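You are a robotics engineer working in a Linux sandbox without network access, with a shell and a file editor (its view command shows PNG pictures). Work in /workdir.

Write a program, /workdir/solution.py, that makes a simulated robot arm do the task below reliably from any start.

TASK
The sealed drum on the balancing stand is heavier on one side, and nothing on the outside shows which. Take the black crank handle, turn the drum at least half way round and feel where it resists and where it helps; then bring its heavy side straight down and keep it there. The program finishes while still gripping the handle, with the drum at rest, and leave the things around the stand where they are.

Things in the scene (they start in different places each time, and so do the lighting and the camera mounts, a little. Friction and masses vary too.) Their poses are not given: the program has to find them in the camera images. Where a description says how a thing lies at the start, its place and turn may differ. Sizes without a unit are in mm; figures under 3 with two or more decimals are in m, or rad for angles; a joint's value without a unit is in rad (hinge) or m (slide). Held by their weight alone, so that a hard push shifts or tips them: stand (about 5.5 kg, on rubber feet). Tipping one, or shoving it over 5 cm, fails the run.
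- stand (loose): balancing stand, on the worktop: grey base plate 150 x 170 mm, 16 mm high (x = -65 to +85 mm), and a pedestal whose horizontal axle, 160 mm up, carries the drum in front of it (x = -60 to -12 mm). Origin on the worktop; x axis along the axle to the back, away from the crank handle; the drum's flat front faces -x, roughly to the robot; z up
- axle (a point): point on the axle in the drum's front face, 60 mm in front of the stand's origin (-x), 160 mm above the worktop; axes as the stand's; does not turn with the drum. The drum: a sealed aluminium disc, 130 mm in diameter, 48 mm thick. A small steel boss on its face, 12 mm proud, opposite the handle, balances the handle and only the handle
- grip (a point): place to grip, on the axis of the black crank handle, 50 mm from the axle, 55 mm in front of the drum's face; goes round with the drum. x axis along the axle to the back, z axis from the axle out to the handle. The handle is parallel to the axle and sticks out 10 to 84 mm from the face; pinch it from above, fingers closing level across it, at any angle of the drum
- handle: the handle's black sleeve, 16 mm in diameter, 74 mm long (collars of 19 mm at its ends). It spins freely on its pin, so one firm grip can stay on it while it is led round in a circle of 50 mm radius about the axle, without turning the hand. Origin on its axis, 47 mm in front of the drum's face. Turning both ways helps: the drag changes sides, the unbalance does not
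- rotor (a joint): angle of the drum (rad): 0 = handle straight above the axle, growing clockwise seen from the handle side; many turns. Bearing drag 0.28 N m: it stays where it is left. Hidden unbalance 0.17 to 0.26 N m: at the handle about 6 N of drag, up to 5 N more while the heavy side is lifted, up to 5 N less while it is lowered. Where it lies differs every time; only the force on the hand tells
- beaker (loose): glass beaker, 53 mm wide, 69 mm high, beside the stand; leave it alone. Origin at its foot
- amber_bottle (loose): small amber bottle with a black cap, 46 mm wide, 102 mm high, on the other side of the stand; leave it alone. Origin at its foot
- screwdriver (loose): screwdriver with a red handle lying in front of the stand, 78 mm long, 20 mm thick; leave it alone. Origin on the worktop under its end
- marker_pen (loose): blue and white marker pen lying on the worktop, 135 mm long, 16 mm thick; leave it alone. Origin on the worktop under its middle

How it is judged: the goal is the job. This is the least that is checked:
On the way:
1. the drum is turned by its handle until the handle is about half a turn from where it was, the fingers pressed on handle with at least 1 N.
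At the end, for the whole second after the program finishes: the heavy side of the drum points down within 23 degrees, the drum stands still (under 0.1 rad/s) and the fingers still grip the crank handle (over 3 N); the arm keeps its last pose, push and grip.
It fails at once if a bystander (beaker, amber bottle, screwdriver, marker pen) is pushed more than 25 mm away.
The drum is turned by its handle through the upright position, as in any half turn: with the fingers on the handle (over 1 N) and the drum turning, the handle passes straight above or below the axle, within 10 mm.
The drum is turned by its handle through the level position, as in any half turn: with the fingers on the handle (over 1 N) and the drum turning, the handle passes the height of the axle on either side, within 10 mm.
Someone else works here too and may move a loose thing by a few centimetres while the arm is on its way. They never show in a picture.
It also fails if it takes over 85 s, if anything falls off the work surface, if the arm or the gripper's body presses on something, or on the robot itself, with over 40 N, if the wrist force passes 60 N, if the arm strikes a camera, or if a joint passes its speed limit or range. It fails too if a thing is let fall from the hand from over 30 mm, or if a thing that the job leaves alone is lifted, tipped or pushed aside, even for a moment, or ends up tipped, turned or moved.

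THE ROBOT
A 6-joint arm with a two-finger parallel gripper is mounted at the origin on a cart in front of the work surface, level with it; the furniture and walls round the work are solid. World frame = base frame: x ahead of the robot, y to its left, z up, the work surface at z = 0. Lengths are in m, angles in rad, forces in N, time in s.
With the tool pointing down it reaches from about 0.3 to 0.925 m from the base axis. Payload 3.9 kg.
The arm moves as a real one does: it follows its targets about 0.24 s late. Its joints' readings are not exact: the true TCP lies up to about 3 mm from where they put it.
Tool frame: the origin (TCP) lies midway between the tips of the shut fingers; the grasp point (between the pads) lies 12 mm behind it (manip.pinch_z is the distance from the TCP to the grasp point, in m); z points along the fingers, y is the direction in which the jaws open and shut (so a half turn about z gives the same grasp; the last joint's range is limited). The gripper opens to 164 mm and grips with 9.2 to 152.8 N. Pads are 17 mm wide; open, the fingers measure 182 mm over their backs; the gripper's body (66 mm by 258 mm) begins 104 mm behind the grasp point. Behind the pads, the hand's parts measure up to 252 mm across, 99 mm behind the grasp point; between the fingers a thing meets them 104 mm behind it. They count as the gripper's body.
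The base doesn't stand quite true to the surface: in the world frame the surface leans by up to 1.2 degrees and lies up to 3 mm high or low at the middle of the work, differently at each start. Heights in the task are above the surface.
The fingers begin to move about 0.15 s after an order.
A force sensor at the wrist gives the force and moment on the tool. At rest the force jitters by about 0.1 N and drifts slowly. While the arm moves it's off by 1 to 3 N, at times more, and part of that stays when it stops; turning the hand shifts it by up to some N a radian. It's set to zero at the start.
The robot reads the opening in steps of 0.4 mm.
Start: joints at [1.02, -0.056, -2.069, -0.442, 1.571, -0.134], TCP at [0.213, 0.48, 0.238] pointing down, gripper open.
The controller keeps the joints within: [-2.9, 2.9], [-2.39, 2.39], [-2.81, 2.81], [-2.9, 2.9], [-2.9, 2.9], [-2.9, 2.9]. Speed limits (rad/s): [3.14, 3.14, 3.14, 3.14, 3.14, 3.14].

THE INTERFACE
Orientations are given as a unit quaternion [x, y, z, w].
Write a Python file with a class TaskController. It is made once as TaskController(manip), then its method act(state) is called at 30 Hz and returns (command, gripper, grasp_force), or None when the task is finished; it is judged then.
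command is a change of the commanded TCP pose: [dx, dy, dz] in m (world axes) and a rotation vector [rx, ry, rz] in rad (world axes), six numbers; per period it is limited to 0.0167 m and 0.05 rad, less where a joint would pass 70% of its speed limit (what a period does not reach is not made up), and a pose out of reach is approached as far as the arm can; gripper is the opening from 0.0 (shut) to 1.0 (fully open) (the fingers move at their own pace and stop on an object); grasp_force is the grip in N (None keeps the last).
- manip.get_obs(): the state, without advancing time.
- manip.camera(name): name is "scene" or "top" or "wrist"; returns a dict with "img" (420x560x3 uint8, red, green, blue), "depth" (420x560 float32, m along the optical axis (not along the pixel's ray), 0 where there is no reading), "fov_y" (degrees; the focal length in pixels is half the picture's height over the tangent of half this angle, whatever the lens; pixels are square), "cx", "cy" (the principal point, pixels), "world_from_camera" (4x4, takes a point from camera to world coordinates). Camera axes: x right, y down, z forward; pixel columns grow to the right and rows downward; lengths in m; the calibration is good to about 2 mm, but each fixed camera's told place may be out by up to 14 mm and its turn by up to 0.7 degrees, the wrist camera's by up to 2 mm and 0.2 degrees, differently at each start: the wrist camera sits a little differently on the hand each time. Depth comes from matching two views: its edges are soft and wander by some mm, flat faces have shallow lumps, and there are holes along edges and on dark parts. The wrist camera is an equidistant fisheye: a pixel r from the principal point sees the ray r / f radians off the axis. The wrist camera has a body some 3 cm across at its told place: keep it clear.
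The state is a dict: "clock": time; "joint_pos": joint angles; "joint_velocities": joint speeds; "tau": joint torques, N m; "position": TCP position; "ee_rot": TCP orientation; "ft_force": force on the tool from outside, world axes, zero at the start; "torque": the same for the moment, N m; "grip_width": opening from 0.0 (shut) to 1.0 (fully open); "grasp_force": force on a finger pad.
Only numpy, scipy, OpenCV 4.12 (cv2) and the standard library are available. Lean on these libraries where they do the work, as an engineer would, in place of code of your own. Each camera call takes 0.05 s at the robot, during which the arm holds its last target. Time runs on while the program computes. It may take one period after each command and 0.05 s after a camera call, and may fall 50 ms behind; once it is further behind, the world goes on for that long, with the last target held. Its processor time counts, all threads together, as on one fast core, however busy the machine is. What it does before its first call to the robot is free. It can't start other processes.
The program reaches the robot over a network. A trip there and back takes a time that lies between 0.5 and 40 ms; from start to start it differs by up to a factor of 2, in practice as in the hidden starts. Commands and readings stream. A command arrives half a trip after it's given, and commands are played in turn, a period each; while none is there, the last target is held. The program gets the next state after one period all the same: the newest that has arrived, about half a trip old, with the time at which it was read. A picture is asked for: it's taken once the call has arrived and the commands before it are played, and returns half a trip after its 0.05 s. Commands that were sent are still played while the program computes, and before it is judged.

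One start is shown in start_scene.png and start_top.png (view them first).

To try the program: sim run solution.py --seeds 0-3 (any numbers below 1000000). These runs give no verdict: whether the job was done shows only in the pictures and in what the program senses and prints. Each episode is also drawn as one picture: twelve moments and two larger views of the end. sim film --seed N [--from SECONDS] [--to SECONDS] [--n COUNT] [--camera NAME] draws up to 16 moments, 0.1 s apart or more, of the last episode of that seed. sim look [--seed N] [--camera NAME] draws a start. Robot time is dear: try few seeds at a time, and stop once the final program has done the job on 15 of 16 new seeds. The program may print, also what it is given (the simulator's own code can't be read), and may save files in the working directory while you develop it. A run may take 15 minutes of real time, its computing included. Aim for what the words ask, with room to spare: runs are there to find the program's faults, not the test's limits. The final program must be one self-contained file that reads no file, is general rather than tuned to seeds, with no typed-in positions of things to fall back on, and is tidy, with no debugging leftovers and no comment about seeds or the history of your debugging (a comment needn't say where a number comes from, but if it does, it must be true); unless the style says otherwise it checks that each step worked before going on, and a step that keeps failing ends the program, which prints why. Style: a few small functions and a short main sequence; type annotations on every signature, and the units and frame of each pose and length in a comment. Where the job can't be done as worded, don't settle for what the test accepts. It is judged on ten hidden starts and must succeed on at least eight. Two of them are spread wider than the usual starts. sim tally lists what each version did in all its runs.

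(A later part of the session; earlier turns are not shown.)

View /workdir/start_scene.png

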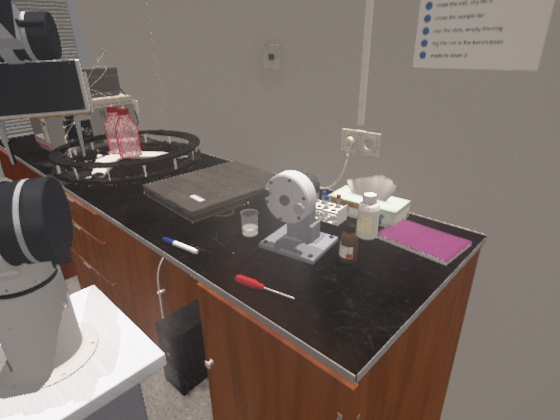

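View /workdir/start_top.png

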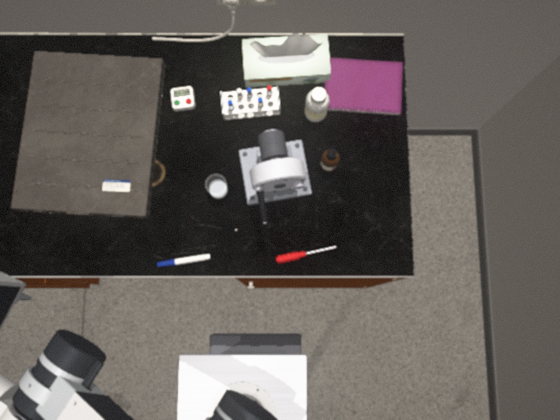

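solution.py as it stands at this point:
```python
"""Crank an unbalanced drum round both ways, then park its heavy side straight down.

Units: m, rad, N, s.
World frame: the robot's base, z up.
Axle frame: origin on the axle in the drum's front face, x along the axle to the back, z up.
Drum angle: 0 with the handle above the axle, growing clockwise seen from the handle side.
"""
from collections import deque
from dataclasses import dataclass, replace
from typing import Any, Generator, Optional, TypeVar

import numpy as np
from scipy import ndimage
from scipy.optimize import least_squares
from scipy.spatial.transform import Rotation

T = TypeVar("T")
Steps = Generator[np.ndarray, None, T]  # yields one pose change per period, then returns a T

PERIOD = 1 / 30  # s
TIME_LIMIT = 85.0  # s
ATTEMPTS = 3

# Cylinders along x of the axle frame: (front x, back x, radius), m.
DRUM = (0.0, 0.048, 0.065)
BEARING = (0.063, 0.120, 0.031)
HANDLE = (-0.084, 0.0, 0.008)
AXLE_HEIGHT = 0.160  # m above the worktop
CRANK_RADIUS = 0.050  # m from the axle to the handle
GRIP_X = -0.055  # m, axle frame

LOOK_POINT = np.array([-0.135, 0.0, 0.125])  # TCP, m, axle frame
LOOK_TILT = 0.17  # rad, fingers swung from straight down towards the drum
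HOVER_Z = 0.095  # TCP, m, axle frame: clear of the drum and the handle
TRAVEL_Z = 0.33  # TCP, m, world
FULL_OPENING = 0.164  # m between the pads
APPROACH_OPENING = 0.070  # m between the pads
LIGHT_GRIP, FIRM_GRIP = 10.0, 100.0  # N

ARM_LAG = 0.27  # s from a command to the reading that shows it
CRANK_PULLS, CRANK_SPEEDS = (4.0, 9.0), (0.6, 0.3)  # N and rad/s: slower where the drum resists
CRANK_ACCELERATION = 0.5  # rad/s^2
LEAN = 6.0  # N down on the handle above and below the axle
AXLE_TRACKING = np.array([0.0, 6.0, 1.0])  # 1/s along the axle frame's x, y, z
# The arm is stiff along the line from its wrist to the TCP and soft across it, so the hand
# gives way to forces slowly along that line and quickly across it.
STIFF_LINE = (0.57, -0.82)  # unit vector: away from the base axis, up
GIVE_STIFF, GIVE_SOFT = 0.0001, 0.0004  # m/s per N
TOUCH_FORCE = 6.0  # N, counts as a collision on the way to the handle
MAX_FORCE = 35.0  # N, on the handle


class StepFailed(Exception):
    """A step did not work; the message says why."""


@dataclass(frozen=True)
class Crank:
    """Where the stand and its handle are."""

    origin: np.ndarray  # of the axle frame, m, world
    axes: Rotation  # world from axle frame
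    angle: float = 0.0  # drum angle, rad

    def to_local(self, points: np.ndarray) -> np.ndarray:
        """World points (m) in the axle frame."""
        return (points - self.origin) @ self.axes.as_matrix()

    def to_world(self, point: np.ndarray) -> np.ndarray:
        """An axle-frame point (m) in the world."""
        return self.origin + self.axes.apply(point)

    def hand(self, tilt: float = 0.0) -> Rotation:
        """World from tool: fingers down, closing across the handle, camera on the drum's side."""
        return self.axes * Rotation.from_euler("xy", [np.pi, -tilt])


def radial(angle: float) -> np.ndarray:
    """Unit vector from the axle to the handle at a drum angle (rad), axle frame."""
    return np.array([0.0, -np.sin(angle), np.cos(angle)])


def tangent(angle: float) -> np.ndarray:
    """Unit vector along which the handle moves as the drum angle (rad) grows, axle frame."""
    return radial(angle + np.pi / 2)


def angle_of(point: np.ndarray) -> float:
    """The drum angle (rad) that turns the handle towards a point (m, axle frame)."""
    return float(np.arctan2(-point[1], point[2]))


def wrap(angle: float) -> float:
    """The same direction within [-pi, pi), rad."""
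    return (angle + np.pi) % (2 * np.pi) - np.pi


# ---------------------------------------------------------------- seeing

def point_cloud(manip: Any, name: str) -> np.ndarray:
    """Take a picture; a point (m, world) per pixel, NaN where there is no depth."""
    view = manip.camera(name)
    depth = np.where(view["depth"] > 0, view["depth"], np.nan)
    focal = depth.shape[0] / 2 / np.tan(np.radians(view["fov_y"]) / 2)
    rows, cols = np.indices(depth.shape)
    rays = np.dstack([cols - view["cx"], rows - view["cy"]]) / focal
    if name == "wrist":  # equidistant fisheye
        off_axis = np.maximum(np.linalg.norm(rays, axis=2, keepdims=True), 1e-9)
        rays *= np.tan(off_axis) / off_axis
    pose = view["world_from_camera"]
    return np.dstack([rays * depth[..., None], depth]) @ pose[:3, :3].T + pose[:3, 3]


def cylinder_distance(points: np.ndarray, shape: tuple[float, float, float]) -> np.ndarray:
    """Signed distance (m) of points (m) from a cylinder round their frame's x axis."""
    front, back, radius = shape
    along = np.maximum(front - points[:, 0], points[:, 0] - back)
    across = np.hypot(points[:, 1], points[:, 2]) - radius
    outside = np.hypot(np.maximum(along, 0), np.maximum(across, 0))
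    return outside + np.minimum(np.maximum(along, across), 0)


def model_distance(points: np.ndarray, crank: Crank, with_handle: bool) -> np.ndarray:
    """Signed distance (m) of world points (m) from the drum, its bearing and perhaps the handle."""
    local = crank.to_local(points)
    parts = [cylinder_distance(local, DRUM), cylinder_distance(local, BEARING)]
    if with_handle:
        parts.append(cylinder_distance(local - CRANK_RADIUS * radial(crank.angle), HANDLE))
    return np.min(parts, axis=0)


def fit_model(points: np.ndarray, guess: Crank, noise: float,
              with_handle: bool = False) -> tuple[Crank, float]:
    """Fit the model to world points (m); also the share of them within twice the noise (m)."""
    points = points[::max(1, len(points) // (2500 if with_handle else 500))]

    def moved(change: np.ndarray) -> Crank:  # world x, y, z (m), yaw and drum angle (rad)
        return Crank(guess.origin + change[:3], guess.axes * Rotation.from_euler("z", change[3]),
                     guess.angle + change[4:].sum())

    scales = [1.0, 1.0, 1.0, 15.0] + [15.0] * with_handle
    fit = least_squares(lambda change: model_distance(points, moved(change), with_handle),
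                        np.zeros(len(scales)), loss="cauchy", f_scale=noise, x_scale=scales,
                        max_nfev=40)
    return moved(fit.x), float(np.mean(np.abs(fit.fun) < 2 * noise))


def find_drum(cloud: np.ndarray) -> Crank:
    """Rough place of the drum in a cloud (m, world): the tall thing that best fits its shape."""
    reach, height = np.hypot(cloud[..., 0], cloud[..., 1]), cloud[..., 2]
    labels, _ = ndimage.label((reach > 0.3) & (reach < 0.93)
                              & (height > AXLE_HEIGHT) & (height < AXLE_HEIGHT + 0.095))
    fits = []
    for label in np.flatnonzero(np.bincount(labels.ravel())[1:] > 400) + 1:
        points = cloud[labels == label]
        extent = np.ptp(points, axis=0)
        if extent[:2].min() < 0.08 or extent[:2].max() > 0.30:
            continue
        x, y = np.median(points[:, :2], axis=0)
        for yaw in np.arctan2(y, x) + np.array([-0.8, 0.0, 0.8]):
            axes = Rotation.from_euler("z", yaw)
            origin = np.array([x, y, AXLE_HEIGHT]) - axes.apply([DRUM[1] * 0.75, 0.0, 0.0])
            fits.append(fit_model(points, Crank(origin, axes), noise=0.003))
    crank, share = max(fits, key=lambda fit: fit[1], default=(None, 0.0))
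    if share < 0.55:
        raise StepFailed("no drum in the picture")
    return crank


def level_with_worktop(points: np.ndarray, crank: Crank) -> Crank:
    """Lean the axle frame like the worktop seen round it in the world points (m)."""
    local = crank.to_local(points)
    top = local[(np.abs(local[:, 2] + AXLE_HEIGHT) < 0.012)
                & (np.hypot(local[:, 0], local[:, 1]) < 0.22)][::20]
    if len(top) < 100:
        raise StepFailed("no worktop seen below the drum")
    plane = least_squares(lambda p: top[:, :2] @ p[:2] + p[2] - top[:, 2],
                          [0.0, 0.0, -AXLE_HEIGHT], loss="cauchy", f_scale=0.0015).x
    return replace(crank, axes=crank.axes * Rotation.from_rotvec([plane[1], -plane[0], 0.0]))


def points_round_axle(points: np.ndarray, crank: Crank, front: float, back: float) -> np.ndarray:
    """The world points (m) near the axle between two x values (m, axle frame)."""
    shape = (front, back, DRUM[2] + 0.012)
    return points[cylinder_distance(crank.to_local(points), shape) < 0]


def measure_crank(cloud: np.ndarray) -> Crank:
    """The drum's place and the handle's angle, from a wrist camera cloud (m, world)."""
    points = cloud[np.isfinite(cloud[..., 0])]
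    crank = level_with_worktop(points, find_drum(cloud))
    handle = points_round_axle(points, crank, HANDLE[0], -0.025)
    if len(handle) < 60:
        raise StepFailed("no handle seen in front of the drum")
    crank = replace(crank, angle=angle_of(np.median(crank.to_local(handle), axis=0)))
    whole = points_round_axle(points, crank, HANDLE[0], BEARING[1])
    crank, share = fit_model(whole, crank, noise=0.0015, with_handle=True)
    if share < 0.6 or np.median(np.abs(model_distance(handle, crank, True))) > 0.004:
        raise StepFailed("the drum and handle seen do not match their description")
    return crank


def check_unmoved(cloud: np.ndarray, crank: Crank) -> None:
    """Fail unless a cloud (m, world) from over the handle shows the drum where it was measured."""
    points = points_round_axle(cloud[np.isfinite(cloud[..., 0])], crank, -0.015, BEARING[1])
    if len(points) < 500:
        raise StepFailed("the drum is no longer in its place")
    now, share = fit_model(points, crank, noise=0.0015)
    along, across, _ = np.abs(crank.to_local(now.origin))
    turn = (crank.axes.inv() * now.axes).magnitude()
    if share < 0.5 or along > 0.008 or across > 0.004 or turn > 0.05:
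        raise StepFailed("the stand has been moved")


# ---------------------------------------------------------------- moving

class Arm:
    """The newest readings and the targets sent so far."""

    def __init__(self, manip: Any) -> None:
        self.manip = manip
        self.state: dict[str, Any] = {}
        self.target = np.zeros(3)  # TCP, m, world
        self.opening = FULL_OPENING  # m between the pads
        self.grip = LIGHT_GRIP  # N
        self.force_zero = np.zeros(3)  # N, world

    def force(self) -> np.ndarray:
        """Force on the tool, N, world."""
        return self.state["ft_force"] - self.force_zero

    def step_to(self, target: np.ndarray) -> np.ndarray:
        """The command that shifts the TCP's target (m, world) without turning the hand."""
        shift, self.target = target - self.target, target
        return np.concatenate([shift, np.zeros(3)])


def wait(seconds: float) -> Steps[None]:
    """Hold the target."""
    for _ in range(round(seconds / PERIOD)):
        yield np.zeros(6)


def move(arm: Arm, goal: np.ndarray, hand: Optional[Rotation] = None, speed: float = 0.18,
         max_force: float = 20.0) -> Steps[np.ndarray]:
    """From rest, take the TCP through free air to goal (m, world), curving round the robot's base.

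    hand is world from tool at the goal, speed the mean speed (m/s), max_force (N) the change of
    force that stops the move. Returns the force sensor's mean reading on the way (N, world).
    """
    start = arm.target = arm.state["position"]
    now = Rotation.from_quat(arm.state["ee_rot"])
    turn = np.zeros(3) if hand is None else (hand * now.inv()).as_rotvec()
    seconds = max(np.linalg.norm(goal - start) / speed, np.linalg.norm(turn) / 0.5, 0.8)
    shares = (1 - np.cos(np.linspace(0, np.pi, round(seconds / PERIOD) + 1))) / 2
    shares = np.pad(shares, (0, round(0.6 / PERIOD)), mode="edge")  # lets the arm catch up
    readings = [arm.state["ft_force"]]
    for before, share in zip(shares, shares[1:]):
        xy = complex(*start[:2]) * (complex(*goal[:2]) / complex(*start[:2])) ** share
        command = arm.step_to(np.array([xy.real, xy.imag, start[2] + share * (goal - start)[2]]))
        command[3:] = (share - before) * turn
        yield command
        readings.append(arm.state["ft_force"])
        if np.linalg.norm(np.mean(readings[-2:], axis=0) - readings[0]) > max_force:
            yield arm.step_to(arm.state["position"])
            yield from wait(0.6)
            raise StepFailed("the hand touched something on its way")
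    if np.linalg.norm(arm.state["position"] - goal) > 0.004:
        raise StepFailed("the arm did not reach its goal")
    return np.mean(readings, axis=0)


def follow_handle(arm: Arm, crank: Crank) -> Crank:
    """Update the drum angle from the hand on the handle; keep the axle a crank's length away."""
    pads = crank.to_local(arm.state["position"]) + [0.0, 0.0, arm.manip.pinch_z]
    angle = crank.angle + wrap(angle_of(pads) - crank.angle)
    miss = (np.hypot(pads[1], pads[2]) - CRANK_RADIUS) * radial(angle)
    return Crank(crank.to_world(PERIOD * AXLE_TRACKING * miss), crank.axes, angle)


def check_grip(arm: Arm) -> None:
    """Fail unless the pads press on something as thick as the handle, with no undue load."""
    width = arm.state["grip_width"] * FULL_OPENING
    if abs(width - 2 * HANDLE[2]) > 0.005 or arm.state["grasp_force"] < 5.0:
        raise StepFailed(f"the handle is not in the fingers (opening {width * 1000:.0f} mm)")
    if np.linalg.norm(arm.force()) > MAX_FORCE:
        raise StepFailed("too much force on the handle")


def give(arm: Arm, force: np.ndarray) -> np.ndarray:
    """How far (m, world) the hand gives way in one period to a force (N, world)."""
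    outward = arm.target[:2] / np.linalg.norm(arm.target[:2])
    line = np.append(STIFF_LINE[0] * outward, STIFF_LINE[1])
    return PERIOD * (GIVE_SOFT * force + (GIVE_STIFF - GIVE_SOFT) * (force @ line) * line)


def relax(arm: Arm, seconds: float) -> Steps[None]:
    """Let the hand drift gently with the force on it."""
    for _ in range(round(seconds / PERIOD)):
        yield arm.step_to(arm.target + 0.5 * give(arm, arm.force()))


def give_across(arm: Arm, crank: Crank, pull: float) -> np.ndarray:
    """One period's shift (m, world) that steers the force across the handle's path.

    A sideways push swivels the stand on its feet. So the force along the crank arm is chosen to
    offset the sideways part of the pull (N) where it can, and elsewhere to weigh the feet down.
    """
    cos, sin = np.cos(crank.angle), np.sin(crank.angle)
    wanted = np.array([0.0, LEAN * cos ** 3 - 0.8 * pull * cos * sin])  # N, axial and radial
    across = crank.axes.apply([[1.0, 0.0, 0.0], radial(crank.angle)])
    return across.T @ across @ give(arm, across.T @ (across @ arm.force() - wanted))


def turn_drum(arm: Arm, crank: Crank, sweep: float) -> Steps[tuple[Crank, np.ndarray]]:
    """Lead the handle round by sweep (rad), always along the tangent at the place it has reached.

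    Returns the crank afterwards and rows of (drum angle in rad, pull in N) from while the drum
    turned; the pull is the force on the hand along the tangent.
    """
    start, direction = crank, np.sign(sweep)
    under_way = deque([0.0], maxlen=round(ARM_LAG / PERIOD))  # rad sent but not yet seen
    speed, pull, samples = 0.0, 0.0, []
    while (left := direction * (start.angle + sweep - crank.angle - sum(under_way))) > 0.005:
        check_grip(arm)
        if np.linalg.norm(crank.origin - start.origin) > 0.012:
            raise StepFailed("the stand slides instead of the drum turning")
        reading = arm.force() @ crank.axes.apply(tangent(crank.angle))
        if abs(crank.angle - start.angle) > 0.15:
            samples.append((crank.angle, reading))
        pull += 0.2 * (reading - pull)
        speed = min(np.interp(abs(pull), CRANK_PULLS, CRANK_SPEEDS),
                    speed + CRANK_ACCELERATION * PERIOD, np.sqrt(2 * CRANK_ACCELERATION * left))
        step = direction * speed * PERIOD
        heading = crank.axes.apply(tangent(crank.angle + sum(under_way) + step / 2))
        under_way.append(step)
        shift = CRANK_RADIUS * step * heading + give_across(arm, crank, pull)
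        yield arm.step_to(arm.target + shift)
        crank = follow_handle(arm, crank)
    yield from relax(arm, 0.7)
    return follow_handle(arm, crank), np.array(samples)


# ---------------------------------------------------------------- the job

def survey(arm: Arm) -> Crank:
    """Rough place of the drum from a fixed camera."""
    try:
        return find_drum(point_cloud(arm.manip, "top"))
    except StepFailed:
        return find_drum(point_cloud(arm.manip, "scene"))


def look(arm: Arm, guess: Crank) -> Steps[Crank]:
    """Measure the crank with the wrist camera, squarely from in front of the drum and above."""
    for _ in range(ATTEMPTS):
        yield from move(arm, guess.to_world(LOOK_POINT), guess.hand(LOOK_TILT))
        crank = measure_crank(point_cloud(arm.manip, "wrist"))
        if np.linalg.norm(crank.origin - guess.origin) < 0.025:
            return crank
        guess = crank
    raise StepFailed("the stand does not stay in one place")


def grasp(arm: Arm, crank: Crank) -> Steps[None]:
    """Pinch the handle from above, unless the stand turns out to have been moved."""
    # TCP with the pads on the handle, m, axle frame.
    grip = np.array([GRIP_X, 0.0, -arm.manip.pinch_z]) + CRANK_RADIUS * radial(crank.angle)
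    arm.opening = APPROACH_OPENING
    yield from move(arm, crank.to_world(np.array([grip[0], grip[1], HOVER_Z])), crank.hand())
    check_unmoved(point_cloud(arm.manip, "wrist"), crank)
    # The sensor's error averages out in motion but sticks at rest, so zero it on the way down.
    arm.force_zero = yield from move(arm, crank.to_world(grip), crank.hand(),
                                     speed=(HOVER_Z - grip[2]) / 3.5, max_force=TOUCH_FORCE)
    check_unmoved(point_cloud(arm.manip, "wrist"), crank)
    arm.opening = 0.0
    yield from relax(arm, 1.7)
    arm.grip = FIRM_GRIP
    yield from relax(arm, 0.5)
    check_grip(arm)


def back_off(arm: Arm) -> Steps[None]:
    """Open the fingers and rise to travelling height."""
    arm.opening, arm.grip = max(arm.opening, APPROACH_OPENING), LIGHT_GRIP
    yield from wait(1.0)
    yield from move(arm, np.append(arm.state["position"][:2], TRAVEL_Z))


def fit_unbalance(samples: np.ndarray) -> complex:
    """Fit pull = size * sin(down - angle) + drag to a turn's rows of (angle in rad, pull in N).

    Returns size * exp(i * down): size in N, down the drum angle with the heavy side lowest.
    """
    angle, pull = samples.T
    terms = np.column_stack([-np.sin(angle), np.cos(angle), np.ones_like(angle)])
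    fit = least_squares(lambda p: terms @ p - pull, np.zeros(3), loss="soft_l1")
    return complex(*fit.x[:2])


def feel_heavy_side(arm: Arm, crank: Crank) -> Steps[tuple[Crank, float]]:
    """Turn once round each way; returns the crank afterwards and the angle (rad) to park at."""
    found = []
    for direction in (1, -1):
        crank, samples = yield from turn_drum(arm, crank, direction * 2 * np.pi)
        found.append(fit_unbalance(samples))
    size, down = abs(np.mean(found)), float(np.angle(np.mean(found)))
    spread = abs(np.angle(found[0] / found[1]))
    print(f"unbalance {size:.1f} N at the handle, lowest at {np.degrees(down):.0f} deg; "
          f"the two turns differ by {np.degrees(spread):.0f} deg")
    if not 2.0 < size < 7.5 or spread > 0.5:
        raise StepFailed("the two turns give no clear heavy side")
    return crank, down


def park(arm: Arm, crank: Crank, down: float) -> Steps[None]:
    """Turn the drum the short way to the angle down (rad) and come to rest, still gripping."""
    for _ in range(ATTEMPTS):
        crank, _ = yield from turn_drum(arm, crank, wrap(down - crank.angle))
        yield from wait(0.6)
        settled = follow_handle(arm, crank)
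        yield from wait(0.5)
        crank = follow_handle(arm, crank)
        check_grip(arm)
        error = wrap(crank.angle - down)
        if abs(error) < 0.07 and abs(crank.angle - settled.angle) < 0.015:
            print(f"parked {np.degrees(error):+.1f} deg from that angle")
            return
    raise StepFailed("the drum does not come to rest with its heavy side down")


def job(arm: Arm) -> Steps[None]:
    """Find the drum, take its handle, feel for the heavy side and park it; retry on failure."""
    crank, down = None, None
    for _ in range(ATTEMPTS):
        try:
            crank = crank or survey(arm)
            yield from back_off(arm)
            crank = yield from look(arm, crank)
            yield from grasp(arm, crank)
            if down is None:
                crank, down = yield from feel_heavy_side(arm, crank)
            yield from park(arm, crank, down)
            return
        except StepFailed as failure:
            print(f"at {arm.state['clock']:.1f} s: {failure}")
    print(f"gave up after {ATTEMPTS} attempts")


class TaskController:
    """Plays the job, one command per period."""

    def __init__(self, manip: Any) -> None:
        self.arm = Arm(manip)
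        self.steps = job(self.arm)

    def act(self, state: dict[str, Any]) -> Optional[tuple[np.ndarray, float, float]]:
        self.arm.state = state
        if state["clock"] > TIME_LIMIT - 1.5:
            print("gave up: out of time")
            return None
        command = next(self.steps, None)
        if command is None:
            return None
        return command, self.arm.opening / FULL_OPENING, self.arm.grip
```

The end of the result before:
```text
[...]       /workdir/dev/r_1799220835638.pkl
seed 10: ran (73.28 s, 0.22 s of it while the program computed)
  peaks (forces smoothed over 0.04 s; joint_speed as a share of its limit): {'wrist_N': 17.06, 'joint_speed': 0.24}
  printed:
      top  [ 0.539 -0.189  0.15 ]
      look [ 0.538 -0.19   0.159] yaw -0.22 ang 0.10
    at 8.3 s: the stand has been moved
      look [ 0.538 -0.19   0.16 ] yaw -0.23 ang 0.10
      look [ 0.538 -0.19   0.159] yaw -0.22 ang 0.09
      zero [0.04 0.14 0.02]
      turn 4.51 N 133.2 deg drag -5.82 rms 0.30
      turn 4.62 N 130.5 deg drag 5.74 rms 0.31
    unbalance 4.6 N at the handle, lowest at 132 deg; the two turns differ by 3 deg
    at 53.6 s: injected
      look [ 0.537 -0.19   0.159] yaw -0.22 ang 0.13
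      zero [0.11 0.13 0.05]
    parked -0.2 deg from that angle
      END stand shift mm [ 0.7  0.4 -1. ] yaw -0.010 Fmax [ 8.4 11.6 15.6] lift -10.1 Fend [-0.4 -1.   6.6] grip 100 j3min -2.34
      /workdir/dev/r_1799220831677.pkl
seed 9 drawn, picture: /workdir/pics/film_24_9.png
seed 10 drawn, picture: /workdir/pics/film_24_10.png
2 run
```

```bash
cd /workdir; sim run solution.py --seeds 100-107
```

```text
seed 100: ran (55.95 s, 0.07 s of it while the program computed)
  peaks (forces smoothed over 0.04 s; joint_speed as a share of its limit): {'wrist_N': 18.99, 'joint_speed': 0.21}
  printed:
    unbalance 4.8 N at the handle, lowest at -35 deg; the two turns differ by 1 deg
    parked -0.3 deg from that angle
seed 101: ran (64.86 s, 0.05 s of it while the program computed)
  peaks (forces smoothed over 0.04 s; joint_speed as a share of its limit): {'wrist_N': 19.05, 'joint_speed': 0.27}
  printed:
    at 14.8 s: the handle is not in the fingers (opening 0 mm)
    unbalance 5.0 N at the handle, lowest at -153 deg; the two turns differ by 1 deg
    parked +0.2 deg from that angle
seed 102: ran (52.85 s)
  peaks (forces smoothed over 0.04 s; joint_speed as a share of its limit): {'wrist_N': 17.09, 'joint_speed': 0.17}
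  printed:
    unbalance 4.8 N at the handle, lowest at 15 deg; the two turns differ by 1 deg
    parked +0.4 deg from that angle
seed 103: ran (51.41 s)
  peaks (forces smoothed over 0.04 s; joint_speed as a share of its limit): {'wrist_N': 17.6, 'joint_speed': 0.22}
  printed:
    unbalance 4.0 N at the handle, lowest at 146 deg; the two turns differ by 2 deg
    parked +0.0 deg from that angle
seed 104: ran (52.37 s)
  peaks (forces smoothed over 0.04 s; joint_speed as a share of its limit): {'wrist_N': 21.43, 'joint_speed': 0.21}
  printed:
    unbalance 4.6 N at the handle, lowest at -92 deg; the two turns differ by 2 deg
    parked +0.2 deg from that angle
seed 105: ran (55.04 s, 0.05 s of it while the program computed)
  peaks (forces smoothed over 0.04 s; joint_speed as a share of its limit): {'wrist_N': 18.76, 'joint_speed': 0.2}
  printed:
    unbalance 5.0 N at the handle, lowest at 108 deg; the two turns differ by 2 deg
    parked -0.5 deg from that angle
seed 106: ran (52.73 s)
  peaks (forces smoothed over 0.04 s; joint_speed as a share of its limit): {'wrist_N': 14.25, 'joint_speed': 0.23}
  printed:
    unbalance 3.9 N at the handle, lowest at 131 deg; the two turns differ by 3 deg
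    parked -2.7 deg from that angle
seed 107: ran (54.63 s)
  peaks (forces smoothed over 0.04 s; joint_speed as a share of its limit): {'wrist_N': 17.48, 'joint_speed': 0.22}
  printed:
    unbalance 4.2 N at the handle, lowest at 154 deg; the two turns differ by 3 deg
    parked -0.0 deg from that angle
seed 100 drawn, picture: /workdir/pics/film_32_100.png
seed 101 drawn, picture: /workdir/pics/film_32_101.png
seed 102 drawn, picture: /workdir/pics/film_32_102.png
seed 103 drawn, picture: /workdir/pics/film_32_103.png
seed 104 drawn, picture: /workdir/pics/film_32_104.png
seed 105 drawn, picture: /workdir/pics/film_32_105.png
seed 106 drawn, picture: /workdir/pics/film_32_106.png
seed 107 drawn, picture: /workdir/pics/film_32_107.png
8 run
```

```bash
cd /workdir; sim film --seed 101 --from 6 --to 17 --n 12 --camera wrist
```

```text
picture: /workdir/pics/part_0_101.png
```

View /workdir/pics/part_0_101.png

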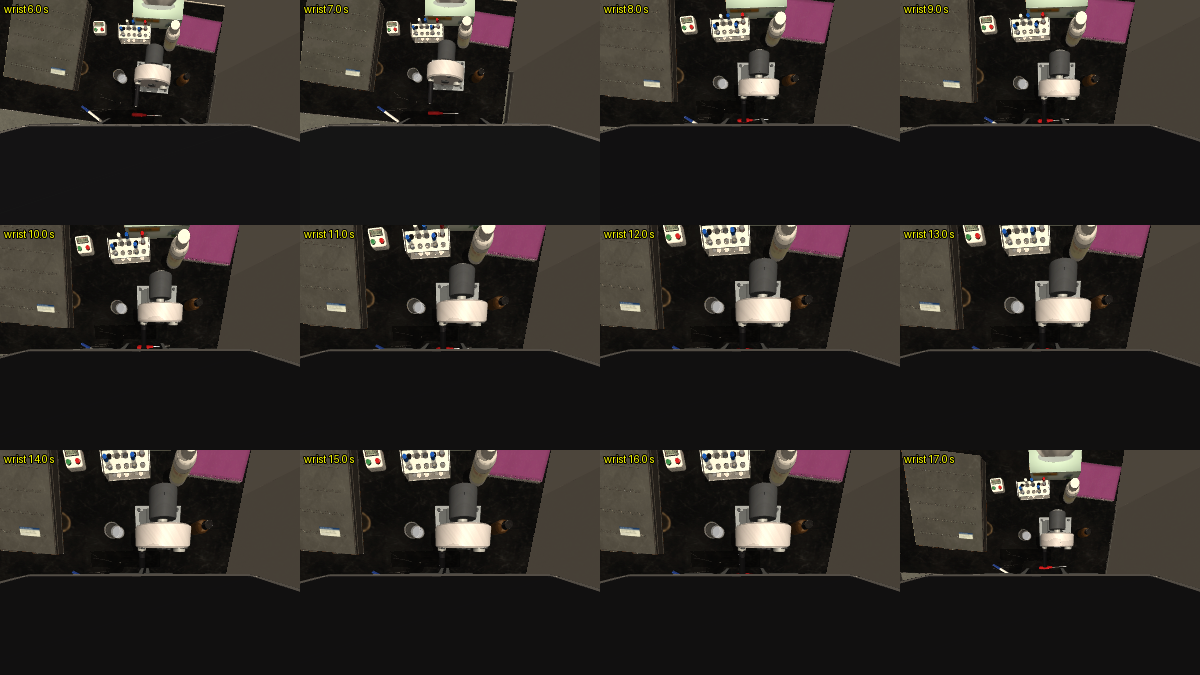

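```bash
cd /workdir; cat solution.py dev/wrap.py > dev/run.py; sed -i 's/^TIME_LIMIT = 85.0/TIME_LIMIT = 27.0/' dev/run.py; sim run dev/run.py --seeds 101
cat > dev/t3.py <<'E'
import sys,glob,pickle,cv2;sys.path.insert(0,'.')
from solution import *
class M:
    def __init__(s,v):s.v=v
    def camera(s,n):return s.v
d=pickle.load(open(sorted(glob.glob('dev/r_*'))[-1],'rb'));rows=[]
for k in (1,4):
    n,v=d['views'][k];cl=point_cloud(M(v),n);c=measure_crank(cl);P=cl[np.isfinite(cl[...,0])]
    q=c.to_local(points_round_axle(P,c,-.1,.01));h=q[q[:,0]<-.025];print(c.angle,len(h),np.median(h,0))
    im=np.full((420,800,3),255,'u1')
    for a in q:
        col=(0,0,255) if a[0]<-.025 else (150,150,150)
        cv2.circle(im,(int(200-a[1]*2400),int(210-a[2]*2400)),0,col);cv2.circle(im,(int(720+a[0]*2400),int(210-a[2]*2400)),0,col)
    cv2.circle(im,(int(200+120*np.sin(c.angle)),int(210-120*np.cos(c.angle))),19,(0,0,0))
    hh=cv2.applyColorMap(np.clip(np.nan_to_num(cl[...,2]+.02)/.27*255,0,255).astype('u1'),cv2.COLORMAP_TURBO);hh[v['depth']==0]=255
    z=lambda i:cv2.resize(i[:210,160:400],None,fx=2,fy=2,interpolation=0)
    rows.append(np.hstack([z(v['img'][...,::-1]),z(hh),im]))
cv2.imwrite('dev/v.png',np.vstack(rows))
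E
python3 dev/t3.py
```

View /workdir/dev/v.png

```text
seed 101: ran (26.93 s, 0.06 s of it while the program computed)
  peaks (forces smoothed over 0.04 s; joint_speed as a share of its limit): {'wrist_N': 7.35, 'joint_speed': 0.27}
  printed:
      top  [ 0.546 -0.137  0.15 ]
      look [ 0.541 -0.133  0.16 ] yaw 0.05 ang -1.01
    at 14.8 s: the handle is not in the fingers (opening 0 mm)
      look [ 0.541 -0.133  0.16 ] yaw 0.05 ang -1.46
    gave up: out of time
      END stand shift mm [ 2.4  0.6 -0.2] yaw 0.008 Fmax [0. 0. 0.] lift 0.0 Fend [0. 0. 0.] grip 10 j3min -2.34
      /workdir/dev/r_1799221088559.pkl
seed 101 drawn, picture: /workdir/pics/film_33_101.png
1 run
-1.0085723055956626 691 [-0.05409578  0.04681919  0.01971681]
-1.4618638825637018 619 [-0.05503016  0.04887738  0.01212809]
```

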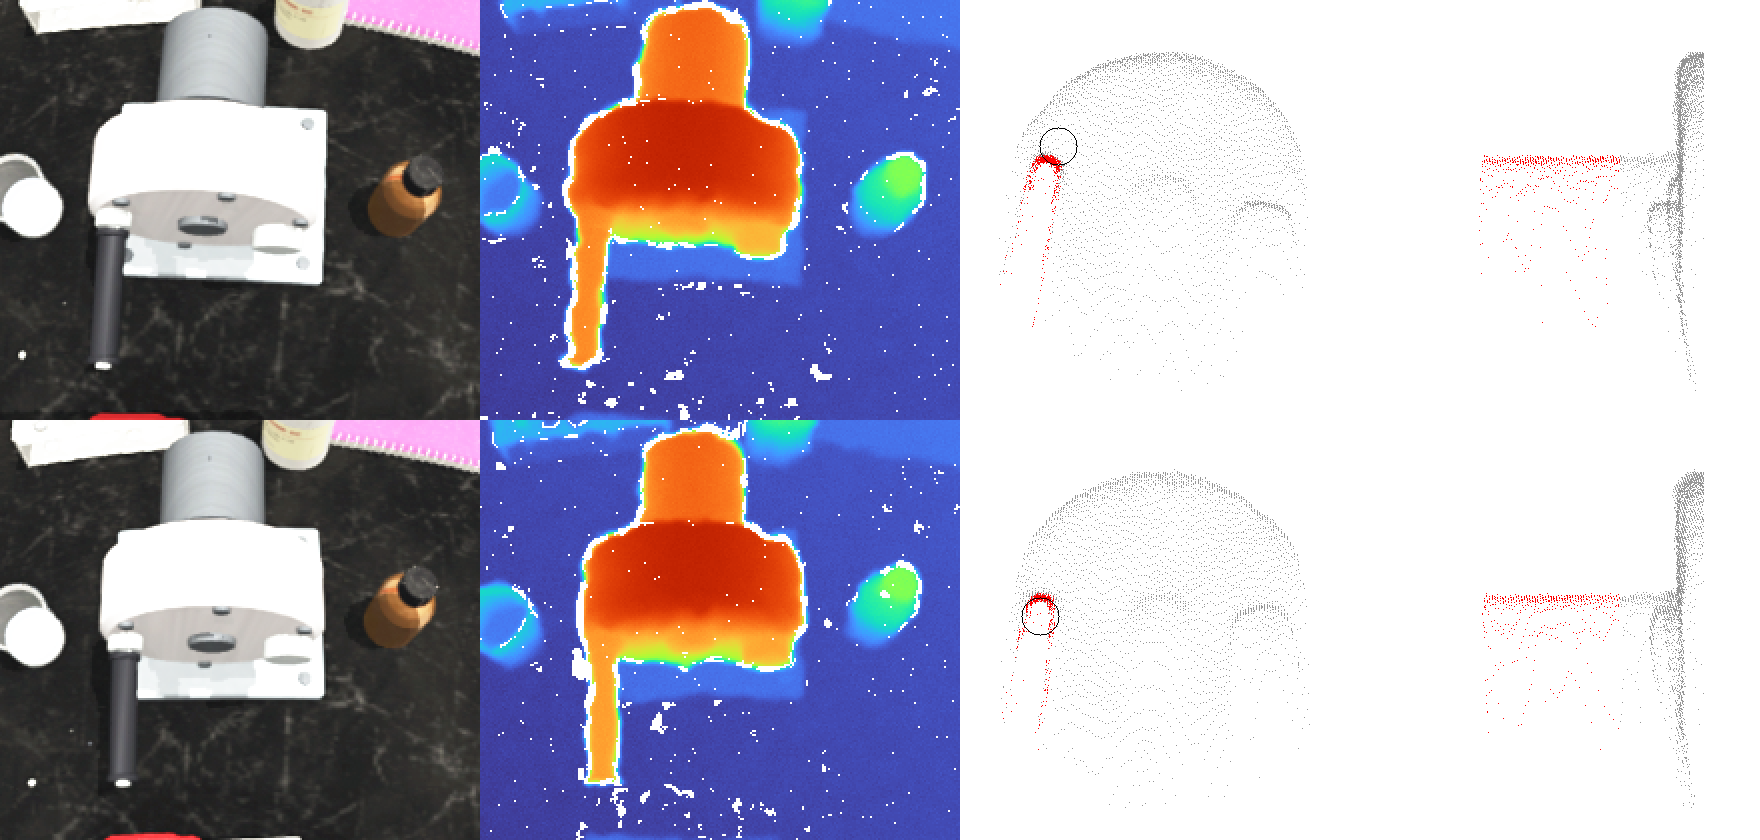

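```bash
cd /workdir; cp solution.py dev/old.py; python3 - <<'E'
s=open('solution.py').read()
a=s.index("    crank = replace(crank, angle=angle_of(np.median");b=s.index("        raise StepFailed(\"the drum and handle seen")
s=s[:a]+'''    # The camera sees the handle's top; its axis lies about a radius below that.
    axis = np.median(handle, axis=0) - [0.0, 0.0, 0.8 * HANDLE[2]]  # m, world
    crank = replace(crank, angle=angle_of(crank.to_local(axis)))
    whole = points_round_axle(points, crank, HANDLE[0], BEARING[1])
    crank, share = fit_model(whole, crank, noise=0.0015, with_handle=True)
    miss = crank.to_local(axis) - CRANK_RADIUS * radial(crank.angle)  # m, axle frame
    if share < 0.6 or np.hypot(miss[1], miss[2]) > 0.005:
'''+s[b:]
open('solution.py','w').write(s)
E
cat > dev/t4.py <<'E'
import sys,glob,pickle;sys.path[:0]=['.','dev']
from solution import *
import old
class M:
    def __init__(s,v):s.v=v
    def camera(s,n):return s.v
seen=set()
for fn in sorted(glob.glob('dev/r_*')):
    for n,v in pickle.load(open(fn,'rb'))['views']:
        T=v['world_from_camera']
        if n!='wrist' or -T[2,2]<.995: continue   # look pose: camera axis nearly vertical
        k=tuple(T[:3,3].round(4))
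        if k in seen: continue
        seen.add(k);cl=point_cloud(M(v),n)
        try:
            c=measure_crank(cl);o=old.measure_crank(cl);h=points_round_axle(cl[np.isfinite(cl[...,0])],c,-.084,-.025)
            print('%.3f old %.3f n %d'%(c.angle,o.angle,len(h)),((np.median(c.to_local(h),0)-[0,0,.0064]-.05*radial(c.angle))[1:]*1e3).round(1))
        except StepFailed as e: print(fn,e)
E
python3 dev/t4.py
```

```text
-1.178 old -1.178 n 662 [-1.7  0.4]
1.966 old 1.966 n 538 [1.  0.2]
-0.036 old -0.036 n 868 [-0.9  0.3]
-3.068 old -3.068 n 492 [-0.6 -0.2]
3.099 old 3.099 n 443 [-0.6  0.6]
2.838 old 2.838 n 472 [1.7 0.7]
0.632 old 0.632 n 738 [0.1 0.3]
-2.563 old -2.563 n 508 [-0.5  0.3]
3.088 old 3.087 n 495 [-0.1 -0. ]
3.022 old 3.022 n 444 [-0.3 -0.4]
-2.826 old -2.826 n 517 [ 0.3 -0.3]
2.918 old 2.918 n 497 [-1.6 -0.7]
2.892 old 2.892 n 518 [-0.4 -0.3]
2.965 old 2.965 n 490 [-0.7 -0.6]
0.684 old 0.684 n 869 [0.7 0.3]
-0.368 old -0.368 n 809 [-0.8  0.4]
0.325 old 0.325 n 846 [0.1 0.2]
0.333 old 0.333 n 854 [0.1 0.2]
2.344 old 2.344 n 524 [-0.1  0.2]
3.056 old 3.056 n 402 [-0.2 -0.5]
-1.268 old -1.268 n 702 [-0.9  0.2]
0.095 old 0.095 n 906 [0.4 0.3]
0.100 old 0.100 n 865 [0.8 0.3]
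0.092 old 0.092 n 917 [0.1 0.2]
0.126 old 0.126 n 837 [-0.5  0.4]
1.360 old 1.360 n 744 [1.6 0.4]
1.362 old 1.362 n 647 [0.5 0.1]
1.361 old 1.361 n 705 [1.1 0.3]
1.380 old 1.380 n 672 [1.6 0.3]
-1.301 old -1.009 n 691 [-1.3  0. ]
-1.462 old -1.462 n 619 [-0.8  0.3]
```

```bash
cd /workdir; sim run solution.py --seeds 200-207 | grep -v drawn
```

```text
seed 200: ran (52.09 s, 0.06 s of it while the program computed)
  peaks (forces smoothed over 0.04 s; joint_speed as a share of its limit): {'wrist_N': 16.67, 'joint_speed': 0.23}
  printed:
    unbalance 4.2 N at the handle, lowest at -20 deg; the two turns differ by 0 deg
    parked +0.0 deg from that angle
seed 201: ran (52.47 s, 0.07 s of it while the program computed)
  peaks (forces smoothed over 0.04 s; joint_speed as a share of its limit): {'wrist_N': 13.65, 'joint_speed': 0.23}
  printed:
    unbalance 3.6 N at the handle, lowest at -7 deg; the two turns differ by 1 deg
    parked +0.4 deg from that angle
seed 202: ran (54.41 s)
  peaks (forces smoothed over 0.04 s; joint_speed as a share of its limit): {'wrist_N': 19.18, 'joint_speed': 0.21}
  printed:
    unbalance 4.3 N at the handle, lowest at 22 deg; the two turns differ by 0 deg
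    parked -0.2 deg from that angle
seed 203: ran (52.7 s, 0.05 s of it while the program computed)
  peaks (forces smoothed over 0.04 s; joint_speed as a share of its limit): {'wrist_N': 19.6, 'joint_speed': 0.22}
  printed:
    unbalance 4.4 N at the handle, lowest at -129 deg; the two turns differ by 0 deg
    parked +0.1 deg from that angle
seed 204: ran (51.55 s, 0.05 s of it while the program computed)
  peaks (forces smoothed over 0.04 s; joint_speed as a share of its limit): {'wrist_N': 18.0, 'joint_speed': 0.18}
  printed:
    unbalance 3.4 N at the handle, lowest at 110 deg; the two turns differ by 2 deg
    parked -0.3 deg from that angle
seed 205: ran (55.57 s, 0.06 s of it while the program computed)
  peaks (forces smoothed over 0.04 s; joint_speed as a share of its limit): {'wrist_N': 17.3, 'joint_speed': 0.2}
  printed:
    unbalance 4.2 N at the handle, lowest at 131 deg; the two turns differ by 3 deg
    parked -0.1 deg from that angle
seed 206: ran (51.44 s)
  peaks (forces smoothed over 0.04 s; joint_speed as a share of its limit): {'wrist_N': 16.29, 'joint_speed': 0.21}
  printed:
    unbalance 4.9 N at the handle, lowest at 143 deg; the two turns differ by 3 deg
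    parked -1.1 deg from that angle
seed 207: ran (53.77 s)
  peaks (forces smoothed over 0.04 s; joint_speed as a share of its limit): {'wrist_N': 17.51, 'joint_speed': 0.23}
  printed:
    unbalance 4.9 N at the handle, lowest at 9 deg; the two turns differ by 2 deg
    parked +0.2 deg from that angle
8 run
```

```bash
cd /workdir; sim run solution.py --seeds 208-215 | grep -v drawn; sim tally
python3 - <<'E'
import cv2,glob,numpy as np
for k,seeds in enumerate((range(200,208),range(208,216))):
    T=[]
    for s in seeds:
        im=cv2.imread(glob.glob('pics/film_*_%d.png'%s)[0])
        z=lambda i:cv2.resize(i,(300,260),interpolation=cv2.INTER_CUBIC)
        t=np.hstack([z(im[70:200,80:260]),z(im[520:650,980:1160]),z(im[690:950,130:470])]);t=cv2.convertScaleAbs(t,alpha=1.4)
        cv2.putText(t,str(s),(5,20),0,.7,(0,255,255),2);T.append(t)
    cv2.imwrite('dev/m%d.png'%k,np.vstack([np.hstack(T[i:i+2]) for i in range(0,8,2)]))
E
```

View /workdir/dev/m0.png

View /workdir/dev/m1.png

```text
seed 208: ran (53.79 s)
  peaks (forces smoothed over 0.04 s; joint_speed as a share of its limit): {'wrist_N': 18.57, 'joint_speed': 0.2}
  printed:
    unbalance 4.9 N at the handle, lowest at -105 deg; the two turns differ by 2 deg
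    parked +0.1 deg from that angle
seed 209: ran (52.03 s)
  peaks (forces smoothed over 0.04 s; joint_speed as a share of its limit): {'wrist_N': 22.5, 'joint_speed': 0.19}
  printed:
    unbalance 4.8 N at the handle, lowest at -88 deg; the two turns differ by 1 deg
    parked +0.2 deg from that angle
seed 210: ran (55.05 s, 0.07 s of it while the program computed)
  peaks (forces smoothed over 0.04 s; joint_speed as a share of its limit): {'wrist_N': 19.09, 'joint_speed': 0.23}
  printed:
    unbalance 4.0 N at the handle, lowest at -22 deg; the two turns differ by 0 deg
    parked -0.0 deg from that angle
seed 211: ran (53.85 s)
  peaks (forces smoothed over 0.04 s; joint_speed as a share of its limit): {'wrist_N': 19.04, 'joint_speed': 0.21}
  printed:
    unbalance 5.1 N at the handle, lowest at -179 deg; the two turns differ by 2 deg
    parked +0.5 deg from that angle
seed 212: ran (54.23 s, 0.07 s of it while the program computed)
  peaks (forces smoothed over 0.04 s; joint_speed as a share of its limit): {'wrist_N': 17.11, 'joint_speed': 0.23}
  printed:
    unbalance 5.1 N at the handle, lowest at 131 deg; the two turns differ by 2 deg
    parked -0.5 deg from that angle
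seed 213: ran (52.85 s)
  peaks (forces smoothed over 0.04 s; joint_speed as a share of its limit): {'wrist_N': 19.87, 'joint_speed': 0.23}
  printed:
    unbalance 4.8 N at the handle, lowest at -121 deg; the two turns differ by 2 deg
    parked +0.3 deg from that angle
seed 214: ran (54.98 s)
  peaks (forces smoothed over 0.04 s; joint_speed as a share of its limit): {'wrist_N': 22.89, 'joint_speed': 0.24}
  printed:
    unbalance 5.1 N at the handle, lowest at -117 deg; the two turns differ by 2 deg
    parked +0.2 deg from that angle
seed 215: ran (54.84 s, 0.07 s of it while the program computed)
  peaks (forces smoothed over 0.04 s; joint_speed as a share of its limit): {'wrist_N': 15.38, 'joint_speed': 0.24}
  printed:
    unbalance 4.4 N at the handle, lowest at 153 deg; the two turns differ by 3 deg
    parked -0.4 deg from that angle
8 run
version 1, dev/probe0.py: 4 runs, on seeds 0-3; peak wrist force 0 N, highest fall 0 mm, largest shift of a thing to be left alone 0 mm
version 2, dev/probe1.py: 2 runs, on seeds 0-1; peak wrist force 4 N, highest fall 0 mm, largest shift of a thing to be left alone 0 mm
version 3, dev/run.py: 2 runs, on seeds 0-1; peak wrist force 24 N, highest fall 0 mm, largest shift of a thing to be left alone 0 mm
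version 4, dev/run.py: 2 runs, on seeds 0-1; peak wrist force 26 N, highest fall 0 mm, largest shift of a thing to be left alone 0 mm
version 5, dev/run.py: 2 runs, on seeds 0-1; peak wrist force 22 N, highest fall 0 mm, largest shift of a thing to be left alone 0 mm
version 6, dev/run.py: 4 runs, on seeds 2-5; peak wrist force 39 N, highest fall 0 mm, largest shift of a thing to be left alone 46 mm
version 7, dev/run.py: 2 runs, on seeds 4-5; peak wrist force 20 N, highest fall 0 mm, largest shift of a thing to be left alone 0 mm
version 8, dev/run.py: 4 runs, on seeds 3,6-8; peak wrist force 21 N, highest fall 0 mm, largest shift of a thing to be left alone 0 mm
version 9, dev/run.py: 2 runs, on seeds 9-10; peak wrist force 20 N, highest fall 0 mm, largest shift of a thing to be left alone 0 mm
version 10, solution.py: 8 runs, on seeds 100-107; peak wrist force 21 N, highest fall 0 mm, largest shift of a thing to be left alone 0 mm
version 11, dev/run.py: 1 runs, on seeds 101; peak wrist force 7 N, highest fall 0 mm, largest shift of a thing to be left alone 0 mm
version 12, solution.py as it stands: 16 runs, on seeds 200-215; peak wrist force 23 N, highest fall 0 mm, largest shift of a thing to be left alone 0 mm
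```

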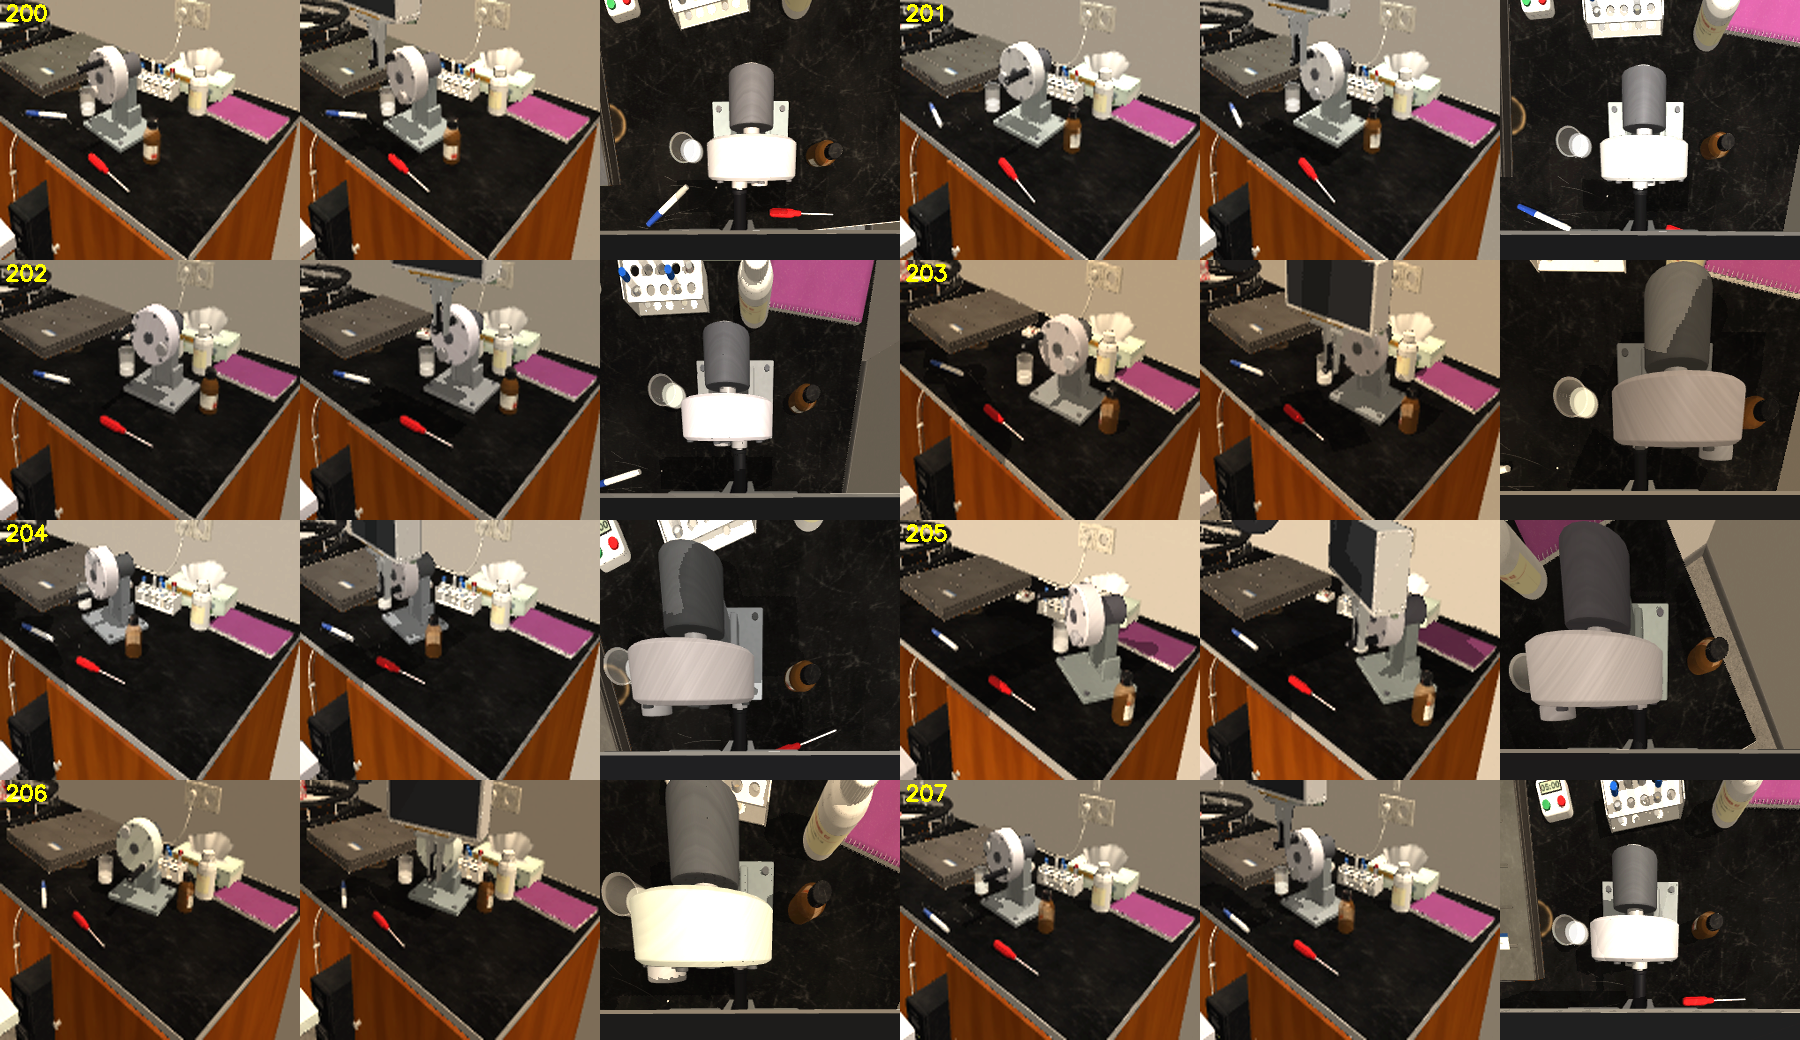

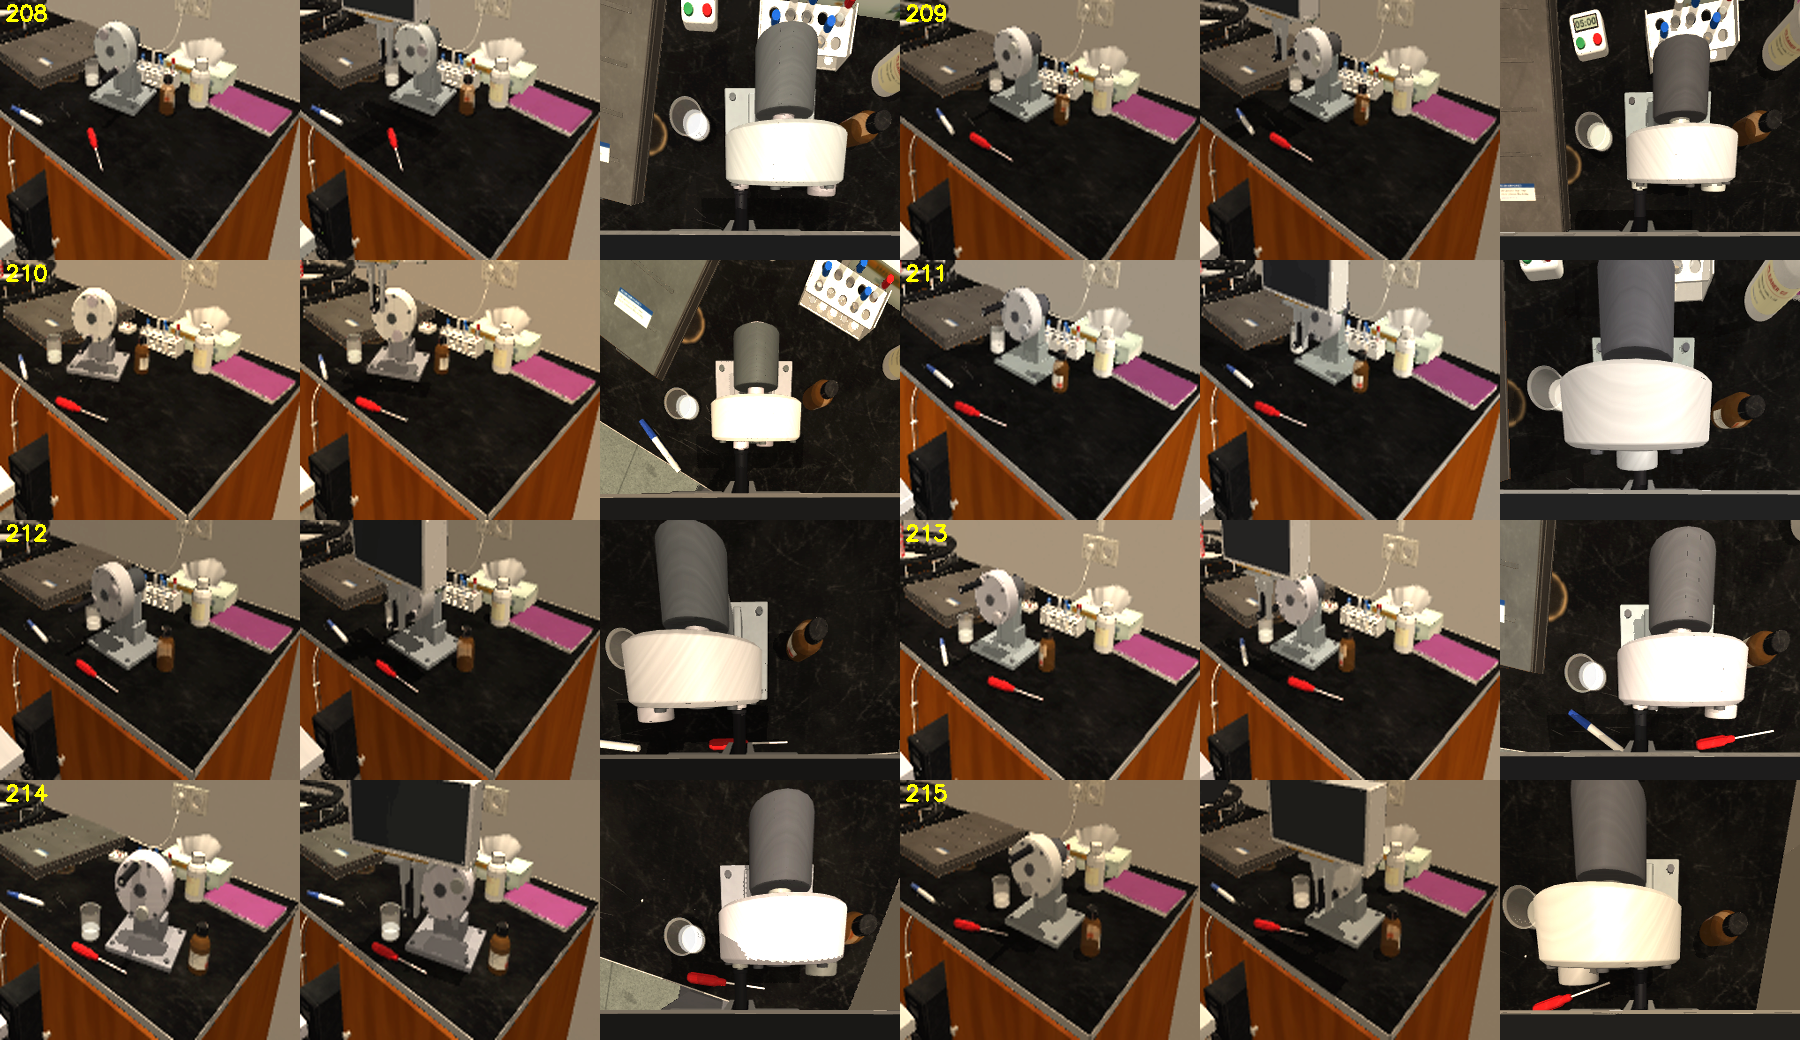

